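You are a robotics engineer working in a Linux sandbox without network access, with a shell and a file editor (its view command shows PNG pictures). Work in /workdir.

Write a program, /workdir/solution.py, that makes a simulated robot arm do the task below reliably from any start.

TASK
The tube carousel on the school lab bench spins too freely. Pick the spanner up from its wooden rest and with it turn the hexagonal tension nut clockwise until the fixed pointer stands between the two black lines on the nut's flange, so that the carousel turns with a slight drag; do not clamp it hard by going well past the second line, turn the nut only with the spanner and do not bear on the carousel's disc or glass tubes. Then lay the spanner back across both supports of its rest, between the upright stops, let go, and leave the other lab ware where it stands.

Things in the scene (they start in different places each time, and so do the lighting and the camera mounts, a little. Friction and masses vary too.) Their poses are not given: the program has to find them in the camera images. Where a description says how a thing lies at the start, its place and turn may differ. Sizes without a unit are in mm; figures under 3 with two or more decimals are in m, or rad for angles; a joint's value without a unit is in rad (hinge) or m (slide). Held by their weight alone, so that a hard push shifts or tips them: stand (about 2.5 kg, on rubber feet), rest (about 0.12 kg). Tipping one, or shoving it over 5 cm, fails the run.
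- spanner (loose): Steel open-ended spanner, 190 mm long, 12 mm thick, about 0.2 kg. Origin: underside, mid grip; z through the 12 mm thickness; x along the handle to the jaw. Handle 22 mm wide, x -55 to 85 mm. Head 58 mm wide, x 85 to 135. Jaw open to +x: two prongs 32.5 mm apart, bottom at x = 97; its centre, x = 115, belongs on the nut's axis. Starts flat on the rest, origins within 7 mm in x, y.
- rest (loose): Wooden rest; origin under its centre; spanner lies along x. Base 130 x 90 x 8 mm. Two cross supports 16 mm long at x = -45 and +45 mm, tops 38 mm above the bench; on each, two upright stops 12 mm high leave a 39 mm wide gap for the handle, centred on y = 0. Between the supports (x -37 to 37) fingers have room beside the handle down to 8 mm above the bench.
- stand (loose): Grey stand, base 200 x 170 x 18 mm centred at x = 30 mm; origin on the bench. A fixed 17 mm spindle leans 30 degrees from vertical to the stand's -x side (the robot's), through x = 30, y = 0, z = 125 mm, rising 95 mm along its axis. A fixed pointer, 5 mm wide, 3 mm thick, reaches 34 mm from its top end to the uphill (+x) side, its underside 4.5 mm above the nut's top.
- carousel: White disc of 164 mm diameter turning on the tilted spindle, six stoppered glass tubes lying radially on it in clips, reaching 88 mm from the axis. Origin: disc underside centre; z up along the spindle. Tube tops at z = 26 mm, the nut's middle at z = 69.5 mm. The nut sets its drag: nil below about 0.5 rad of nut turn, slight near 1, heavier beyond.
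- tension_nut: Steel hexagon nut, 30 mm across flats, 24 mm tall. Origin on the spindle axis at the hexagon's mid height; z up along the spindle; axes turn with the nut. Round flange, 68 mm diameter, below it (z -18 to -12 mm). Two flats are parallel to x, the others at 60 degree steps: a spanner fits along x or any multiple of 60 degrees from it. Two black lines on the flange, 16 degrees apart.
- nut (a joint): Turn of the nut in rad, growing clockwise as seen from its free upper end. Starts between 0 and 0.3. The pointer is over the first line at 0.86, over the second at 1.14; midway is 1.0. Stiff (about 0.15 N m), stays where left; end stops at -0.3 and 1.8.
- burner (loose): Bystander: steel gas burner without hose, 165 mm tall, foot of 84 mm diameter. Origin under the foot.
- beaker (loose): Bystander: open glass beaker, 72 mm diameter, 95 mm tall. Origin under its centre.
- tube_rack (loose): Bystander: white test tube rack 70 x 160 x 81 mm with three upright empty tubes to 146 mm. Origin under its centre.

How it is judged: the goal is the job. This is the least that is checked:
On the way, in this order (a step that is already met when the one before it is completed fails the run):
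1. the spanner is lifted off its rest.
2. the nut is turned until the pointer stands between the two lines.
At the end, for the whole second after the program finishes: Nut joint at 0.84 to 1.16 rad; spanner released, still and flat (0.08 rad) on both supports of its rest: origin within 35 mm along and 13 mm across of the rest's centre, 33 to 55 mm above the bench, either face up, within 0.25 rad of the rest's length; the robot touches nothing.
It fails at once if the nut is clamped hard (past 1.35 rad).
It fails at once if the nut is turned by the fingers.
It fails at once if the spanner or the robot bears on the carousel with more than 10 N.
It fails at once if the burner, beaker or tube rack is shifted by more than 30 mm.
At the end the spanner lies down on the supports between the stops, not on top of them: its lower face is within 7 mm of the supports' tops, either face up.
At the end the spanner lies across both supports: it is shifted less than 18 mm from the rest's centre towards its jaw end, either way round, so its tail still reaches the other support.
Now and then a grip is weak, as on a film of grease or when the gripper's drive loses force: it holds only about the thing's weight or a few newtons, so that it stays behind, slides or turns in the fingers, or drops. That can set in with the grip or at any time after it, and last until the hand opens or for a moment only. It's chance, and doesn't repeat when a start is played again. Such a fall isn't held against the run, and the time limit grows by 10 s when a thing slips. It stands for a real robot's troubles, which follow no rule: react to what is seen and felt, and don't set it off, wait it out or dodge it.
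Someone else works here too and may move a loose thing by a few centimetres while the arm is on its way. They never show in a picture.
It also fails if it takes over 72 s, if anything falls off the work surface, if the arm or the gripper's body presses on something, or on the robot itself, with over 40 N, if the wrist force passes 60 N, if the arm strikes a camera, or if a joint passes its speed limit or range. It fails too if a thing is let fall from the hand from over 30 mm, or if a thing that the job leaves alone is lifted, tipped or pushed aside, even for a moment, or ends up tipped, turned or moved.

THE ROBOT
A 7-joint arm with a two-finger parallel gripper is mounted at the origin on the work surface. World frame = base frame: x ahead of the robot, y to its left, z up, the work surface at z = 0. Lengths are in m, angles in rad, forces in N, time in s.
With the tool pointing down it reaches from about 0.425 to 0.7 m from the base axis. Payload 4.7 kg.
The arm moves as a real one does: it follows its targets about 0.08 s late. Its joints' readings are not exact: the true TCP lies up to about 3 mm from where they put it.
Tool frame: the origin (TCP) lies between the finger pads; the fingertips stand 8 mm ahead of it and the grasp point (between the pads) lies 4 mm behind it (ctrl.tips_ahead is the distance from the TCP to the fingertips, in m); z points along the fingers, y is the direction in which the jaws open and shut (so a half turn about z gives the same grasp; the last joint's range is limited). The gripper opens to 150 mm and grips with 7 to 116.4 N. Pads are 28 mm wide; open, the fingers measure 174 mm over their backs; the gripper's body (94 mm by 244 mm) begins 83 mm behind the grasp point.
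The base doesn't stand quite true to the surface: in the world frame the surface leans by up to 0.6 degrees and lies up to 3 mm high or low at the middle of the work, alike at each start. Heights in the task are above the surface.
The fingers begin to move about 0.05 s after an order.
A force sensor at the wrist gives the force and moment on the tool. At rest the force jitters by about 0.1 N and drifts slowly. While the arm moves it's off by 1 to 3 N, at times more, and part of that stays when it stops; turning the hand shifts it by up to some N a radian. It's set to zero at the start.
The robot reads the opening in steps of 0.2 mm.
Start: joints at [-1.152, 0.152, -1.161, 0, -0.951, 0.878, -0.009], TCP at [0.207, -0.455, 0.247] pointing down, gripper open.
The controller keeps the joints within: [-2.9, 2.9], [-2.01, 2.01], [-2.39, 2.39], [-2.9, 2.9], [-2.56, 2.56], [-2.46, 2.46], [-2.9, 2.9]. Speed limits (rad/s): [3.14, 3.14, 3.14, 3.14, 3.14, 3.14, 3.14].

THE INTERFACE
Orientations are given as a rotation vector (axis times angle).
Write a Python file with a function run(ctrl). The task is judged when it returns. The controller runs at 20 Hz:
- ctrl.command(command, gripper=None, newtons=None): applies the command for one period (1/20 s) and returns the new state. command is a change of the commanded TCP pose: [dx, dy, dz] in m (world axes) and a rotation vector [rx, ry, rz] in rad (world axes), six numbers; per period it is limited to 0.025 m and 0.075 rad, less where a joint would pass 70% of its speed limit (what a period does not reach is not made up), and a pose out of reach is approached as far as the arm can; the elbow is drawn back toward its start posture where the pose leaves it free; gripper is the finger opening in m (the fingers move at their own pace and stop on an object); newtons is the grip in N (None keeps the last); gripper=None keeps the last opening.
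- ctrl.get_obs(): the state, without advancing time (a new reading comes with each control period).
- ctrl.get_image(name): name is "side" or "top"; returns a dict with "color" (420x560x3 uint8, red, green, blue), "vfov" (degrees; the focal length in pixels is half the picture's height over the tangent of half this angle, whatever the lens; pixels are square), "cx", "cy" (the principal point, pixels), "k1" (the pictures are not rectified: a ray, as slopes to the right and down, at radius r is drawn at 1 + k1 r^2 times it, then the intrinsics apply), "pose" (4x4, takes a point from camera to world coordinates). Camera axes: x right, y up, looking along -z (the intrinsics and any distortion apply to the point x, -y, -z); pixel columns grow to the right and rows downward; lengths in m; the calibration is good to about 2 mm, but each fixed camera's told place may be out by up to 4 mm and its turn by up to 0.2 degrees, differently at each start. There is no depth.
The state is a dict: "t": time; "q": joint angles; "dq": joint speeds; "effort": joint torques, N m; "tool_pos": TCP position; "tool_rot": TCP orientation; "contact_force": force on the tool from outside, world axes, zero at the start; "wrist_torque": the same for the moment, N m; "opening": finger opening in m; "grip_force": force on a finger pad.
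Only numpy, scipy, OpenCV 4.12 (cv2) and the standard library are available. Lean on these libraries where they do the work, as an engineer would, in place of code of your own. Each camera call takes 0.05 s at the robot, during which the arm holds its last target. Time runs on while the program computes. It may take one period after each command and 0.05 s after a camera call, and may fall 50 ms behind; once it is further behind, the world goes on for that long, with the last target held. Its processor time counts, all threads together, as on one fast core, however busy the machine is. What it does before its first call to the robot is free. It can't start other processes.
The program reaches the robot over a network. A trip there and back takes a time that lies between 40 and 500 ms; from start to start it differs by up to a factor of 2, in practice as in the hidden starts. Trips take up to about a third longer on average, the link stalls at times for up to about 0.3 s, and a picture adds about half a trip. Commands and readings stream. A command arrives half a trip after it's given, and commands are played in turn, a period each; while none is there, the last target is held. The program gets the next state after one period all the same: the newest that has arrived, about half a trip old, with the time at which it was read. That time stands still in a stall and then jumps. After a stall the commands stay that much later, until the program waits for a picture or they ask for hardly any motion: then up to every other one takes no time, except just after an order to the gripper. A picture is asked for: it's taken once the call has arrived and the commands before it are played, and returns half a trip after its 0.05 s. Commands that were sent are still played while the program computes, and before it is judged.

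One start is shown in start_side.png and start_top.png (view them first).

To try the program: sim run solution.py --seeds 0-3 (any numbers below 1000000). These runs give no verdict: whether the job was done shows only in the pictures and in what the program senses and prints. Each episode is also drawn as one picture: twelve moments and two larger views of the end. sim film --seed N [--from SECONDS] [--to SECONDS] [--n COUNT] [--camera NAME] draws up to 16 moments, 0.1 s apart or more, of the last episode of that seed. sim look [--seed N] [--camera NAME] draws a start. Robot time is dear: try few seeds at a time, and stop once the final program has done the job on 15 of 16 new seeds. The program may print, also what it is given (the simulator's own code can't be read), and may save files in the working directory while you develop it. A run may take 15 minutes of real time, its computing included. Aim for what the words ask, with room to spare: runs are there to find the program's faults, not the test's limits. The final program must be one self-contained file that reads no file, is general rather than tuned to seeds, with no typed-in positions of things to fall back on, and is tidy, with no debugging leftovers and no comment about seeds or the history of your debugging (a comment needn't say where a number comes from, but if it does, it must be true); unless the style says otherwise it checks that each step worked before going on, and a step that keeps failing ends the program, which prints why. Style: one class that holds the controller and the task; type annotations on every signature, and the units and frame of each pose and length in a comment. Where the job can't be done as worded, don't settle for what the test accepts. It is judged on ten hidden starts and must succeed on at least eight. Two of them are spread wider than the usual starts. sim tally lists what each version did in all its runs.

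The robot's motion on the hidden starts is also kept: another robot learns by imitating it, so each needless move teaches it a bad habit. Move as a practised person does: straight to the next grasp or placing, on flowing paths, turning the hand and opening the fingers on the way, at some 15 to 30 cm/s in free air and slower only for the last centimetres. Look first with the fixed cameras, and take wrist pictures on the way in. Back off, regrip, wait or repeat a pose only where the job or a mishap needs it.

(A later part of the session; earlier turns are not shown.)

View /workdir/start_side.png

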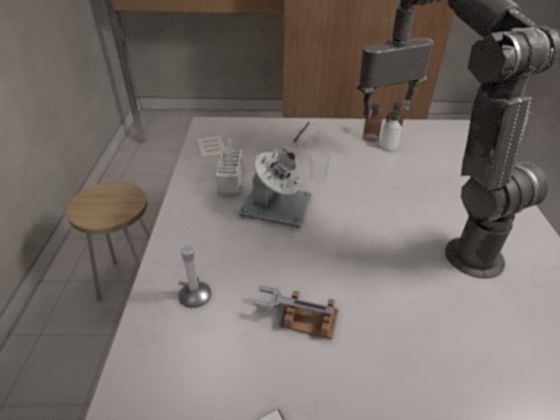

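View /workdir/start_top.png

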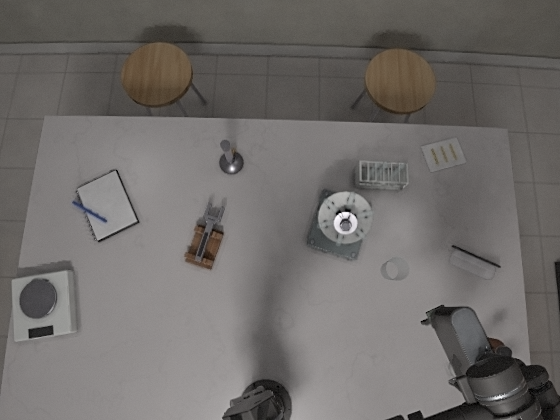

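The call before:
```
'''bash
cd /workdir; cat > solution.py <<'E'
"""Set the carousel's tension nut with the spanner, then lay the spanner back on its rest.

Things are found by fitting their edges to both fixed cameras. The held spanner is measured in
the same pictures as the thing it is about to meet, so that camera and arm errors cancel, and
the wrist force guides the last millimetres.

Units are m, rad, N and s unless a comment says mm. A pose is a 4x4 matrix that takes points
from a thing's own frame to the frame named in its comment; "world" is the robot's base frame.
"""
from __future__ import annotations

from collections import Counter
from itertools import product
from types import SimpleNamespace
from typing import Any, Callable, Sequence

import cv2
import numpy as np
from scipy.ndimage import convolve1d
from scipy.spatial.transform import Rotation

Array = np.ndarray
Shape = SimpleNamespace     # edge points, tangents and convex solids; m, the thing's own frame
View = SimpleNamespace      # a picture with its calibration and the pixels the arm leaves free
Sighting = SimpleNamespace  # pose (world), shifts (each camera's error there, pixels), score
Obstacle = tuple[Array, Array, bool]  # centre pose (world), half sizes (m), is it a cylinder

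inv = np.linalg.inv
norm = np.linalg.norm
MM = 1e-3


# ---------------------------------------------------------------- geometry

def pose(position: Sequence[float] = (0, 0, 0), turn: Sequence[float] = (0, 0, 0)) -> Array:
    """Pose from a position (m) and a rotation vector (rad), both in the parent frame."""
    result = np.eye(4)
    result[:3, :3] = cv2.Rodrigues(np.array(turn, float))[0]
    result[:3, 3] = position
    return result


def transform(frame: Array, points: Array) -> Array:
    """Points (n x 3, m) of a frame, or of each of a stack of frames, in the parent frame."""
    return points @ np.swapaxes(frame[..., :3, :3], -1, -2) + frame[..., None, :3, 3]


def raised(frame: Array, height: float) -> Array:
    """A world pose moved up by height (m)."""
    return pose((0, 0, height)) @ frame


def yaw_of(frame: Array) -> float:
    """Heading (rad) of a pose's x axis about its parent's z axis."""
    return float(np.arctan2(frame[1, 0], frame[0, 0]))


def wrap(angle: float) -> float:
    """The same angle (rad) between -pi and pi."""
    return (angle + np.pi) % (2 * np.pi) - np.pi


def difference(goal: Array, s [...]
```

View /workdir/z.png

```text
0 [0.236 0.015 0.628 0.57  0.59 ] [ 1.033  4.302 38.509] -0.034 nut 0.19495801687999473 0.195 pitch 0.0 [1.047 0.935] [0.012 0.   ]
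1 [0.232 0.015 0.582 0.57  0.543] [ 1.154 -2.768 37.399] -0.012 nut 0.2892187250440085 0.289 pitch 0.0 [0.    0.556] [0.012 0.   ]
2 [0.234 0.014 0.649 0.621 0.547] [-3.876  0.94  40.198] -0.015 nut 0.08943648334115759 0.089 pitch 0.0 [0.    0.791] [0.016 0.   ]
3 [0.238 0.016 0.685 0.565 0.56 ] [ 2.704 -2.796 38.709] 0.008 nut 0.2788494404721287 0.279 pitch 0.16 [0.    0.941] [0.01 0.  ]
4 [0.23  0.015 0.677 0.581 0.564] [ 3.383 -0.659 41.466] -0.002 nut 0.14848004365112924 0.148 pitch 0.0 [0.    0.914] [0.01 0.  ]
5 [0.229 0.015 0.674 0.584 0.589] [-5.38   4.34  39.533] -0.013 nut 0.21094243100320811 0.211 pitch 0.0 [1.047 0.669] [0.016 0.   ]
6 [0.215 0.014 0.632 0.595 0.602] [ 2.489 -4.005 43.83 ] 0.02 nut 0.2558792996315143 0.256 pitch 0.0 [0.    0.892] [0.01 0.  ]
7 [0.229 0.019 0.621 0.592 0.604] [ 3.563 -0.124 38.711] -0.015 nut -0.00396223643944072 0.0 pitch 0.0 [1.047 0.734] [0.01 0.  ]
8 [0.223 0.017 0.659 0.556 0.578] [-4.39  -0.052 39.286] -0.015 nut 0.02002412865484178 0.02 pitch 0.24 [0.    0.779] [ 0.016 -0.15 ]
9 [0.189 0.013 0.655 0.546 0.589] [-5.622 -0.341 38.558] -0.036 nut 0.278465367421641 0.278 pitch 0.16 [1.047 0.874] [0.016 0.   ]
10 [0.229 0.015 0.648 0.565 0.578] [-1.483  3.452 39.543] -0.014 nut 0.16261824326479485 0.163 pitch 0.0 [1.047 1.283] [0.016 0.   ]
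11 the spanner is not to be seen 0.6172205057683945 0.5979461726329817 0.3155669656701934
12 [0.217 0.017 0.641 0.602 0.562] [ 4.368  3.05  40.523] 0.014 nut 0.015276041311450444 0.015 pitch 0.0 [0.    0.932] [0.01 0.  ]
13 the spanner is not to be seen 0.6778246272909877 0.6078324155500239 0.37944705749657864
14 [0.211 0.017 0.61  0.57  0.562] [-0.877  1.191 37.178] -0.033 nut 0.2069570089337848 0.207 pitch 0.0 [0.    0.879] [ 0.014 -0.25 ]
15 [0.216 0.014 0.719 0.585 0.556] [-0.502  5.325 38.946] 0.021 nut 0.24023492798830826 0.24 pitch 0.0 [1.047 0.766] [0.014 0.   ]
```

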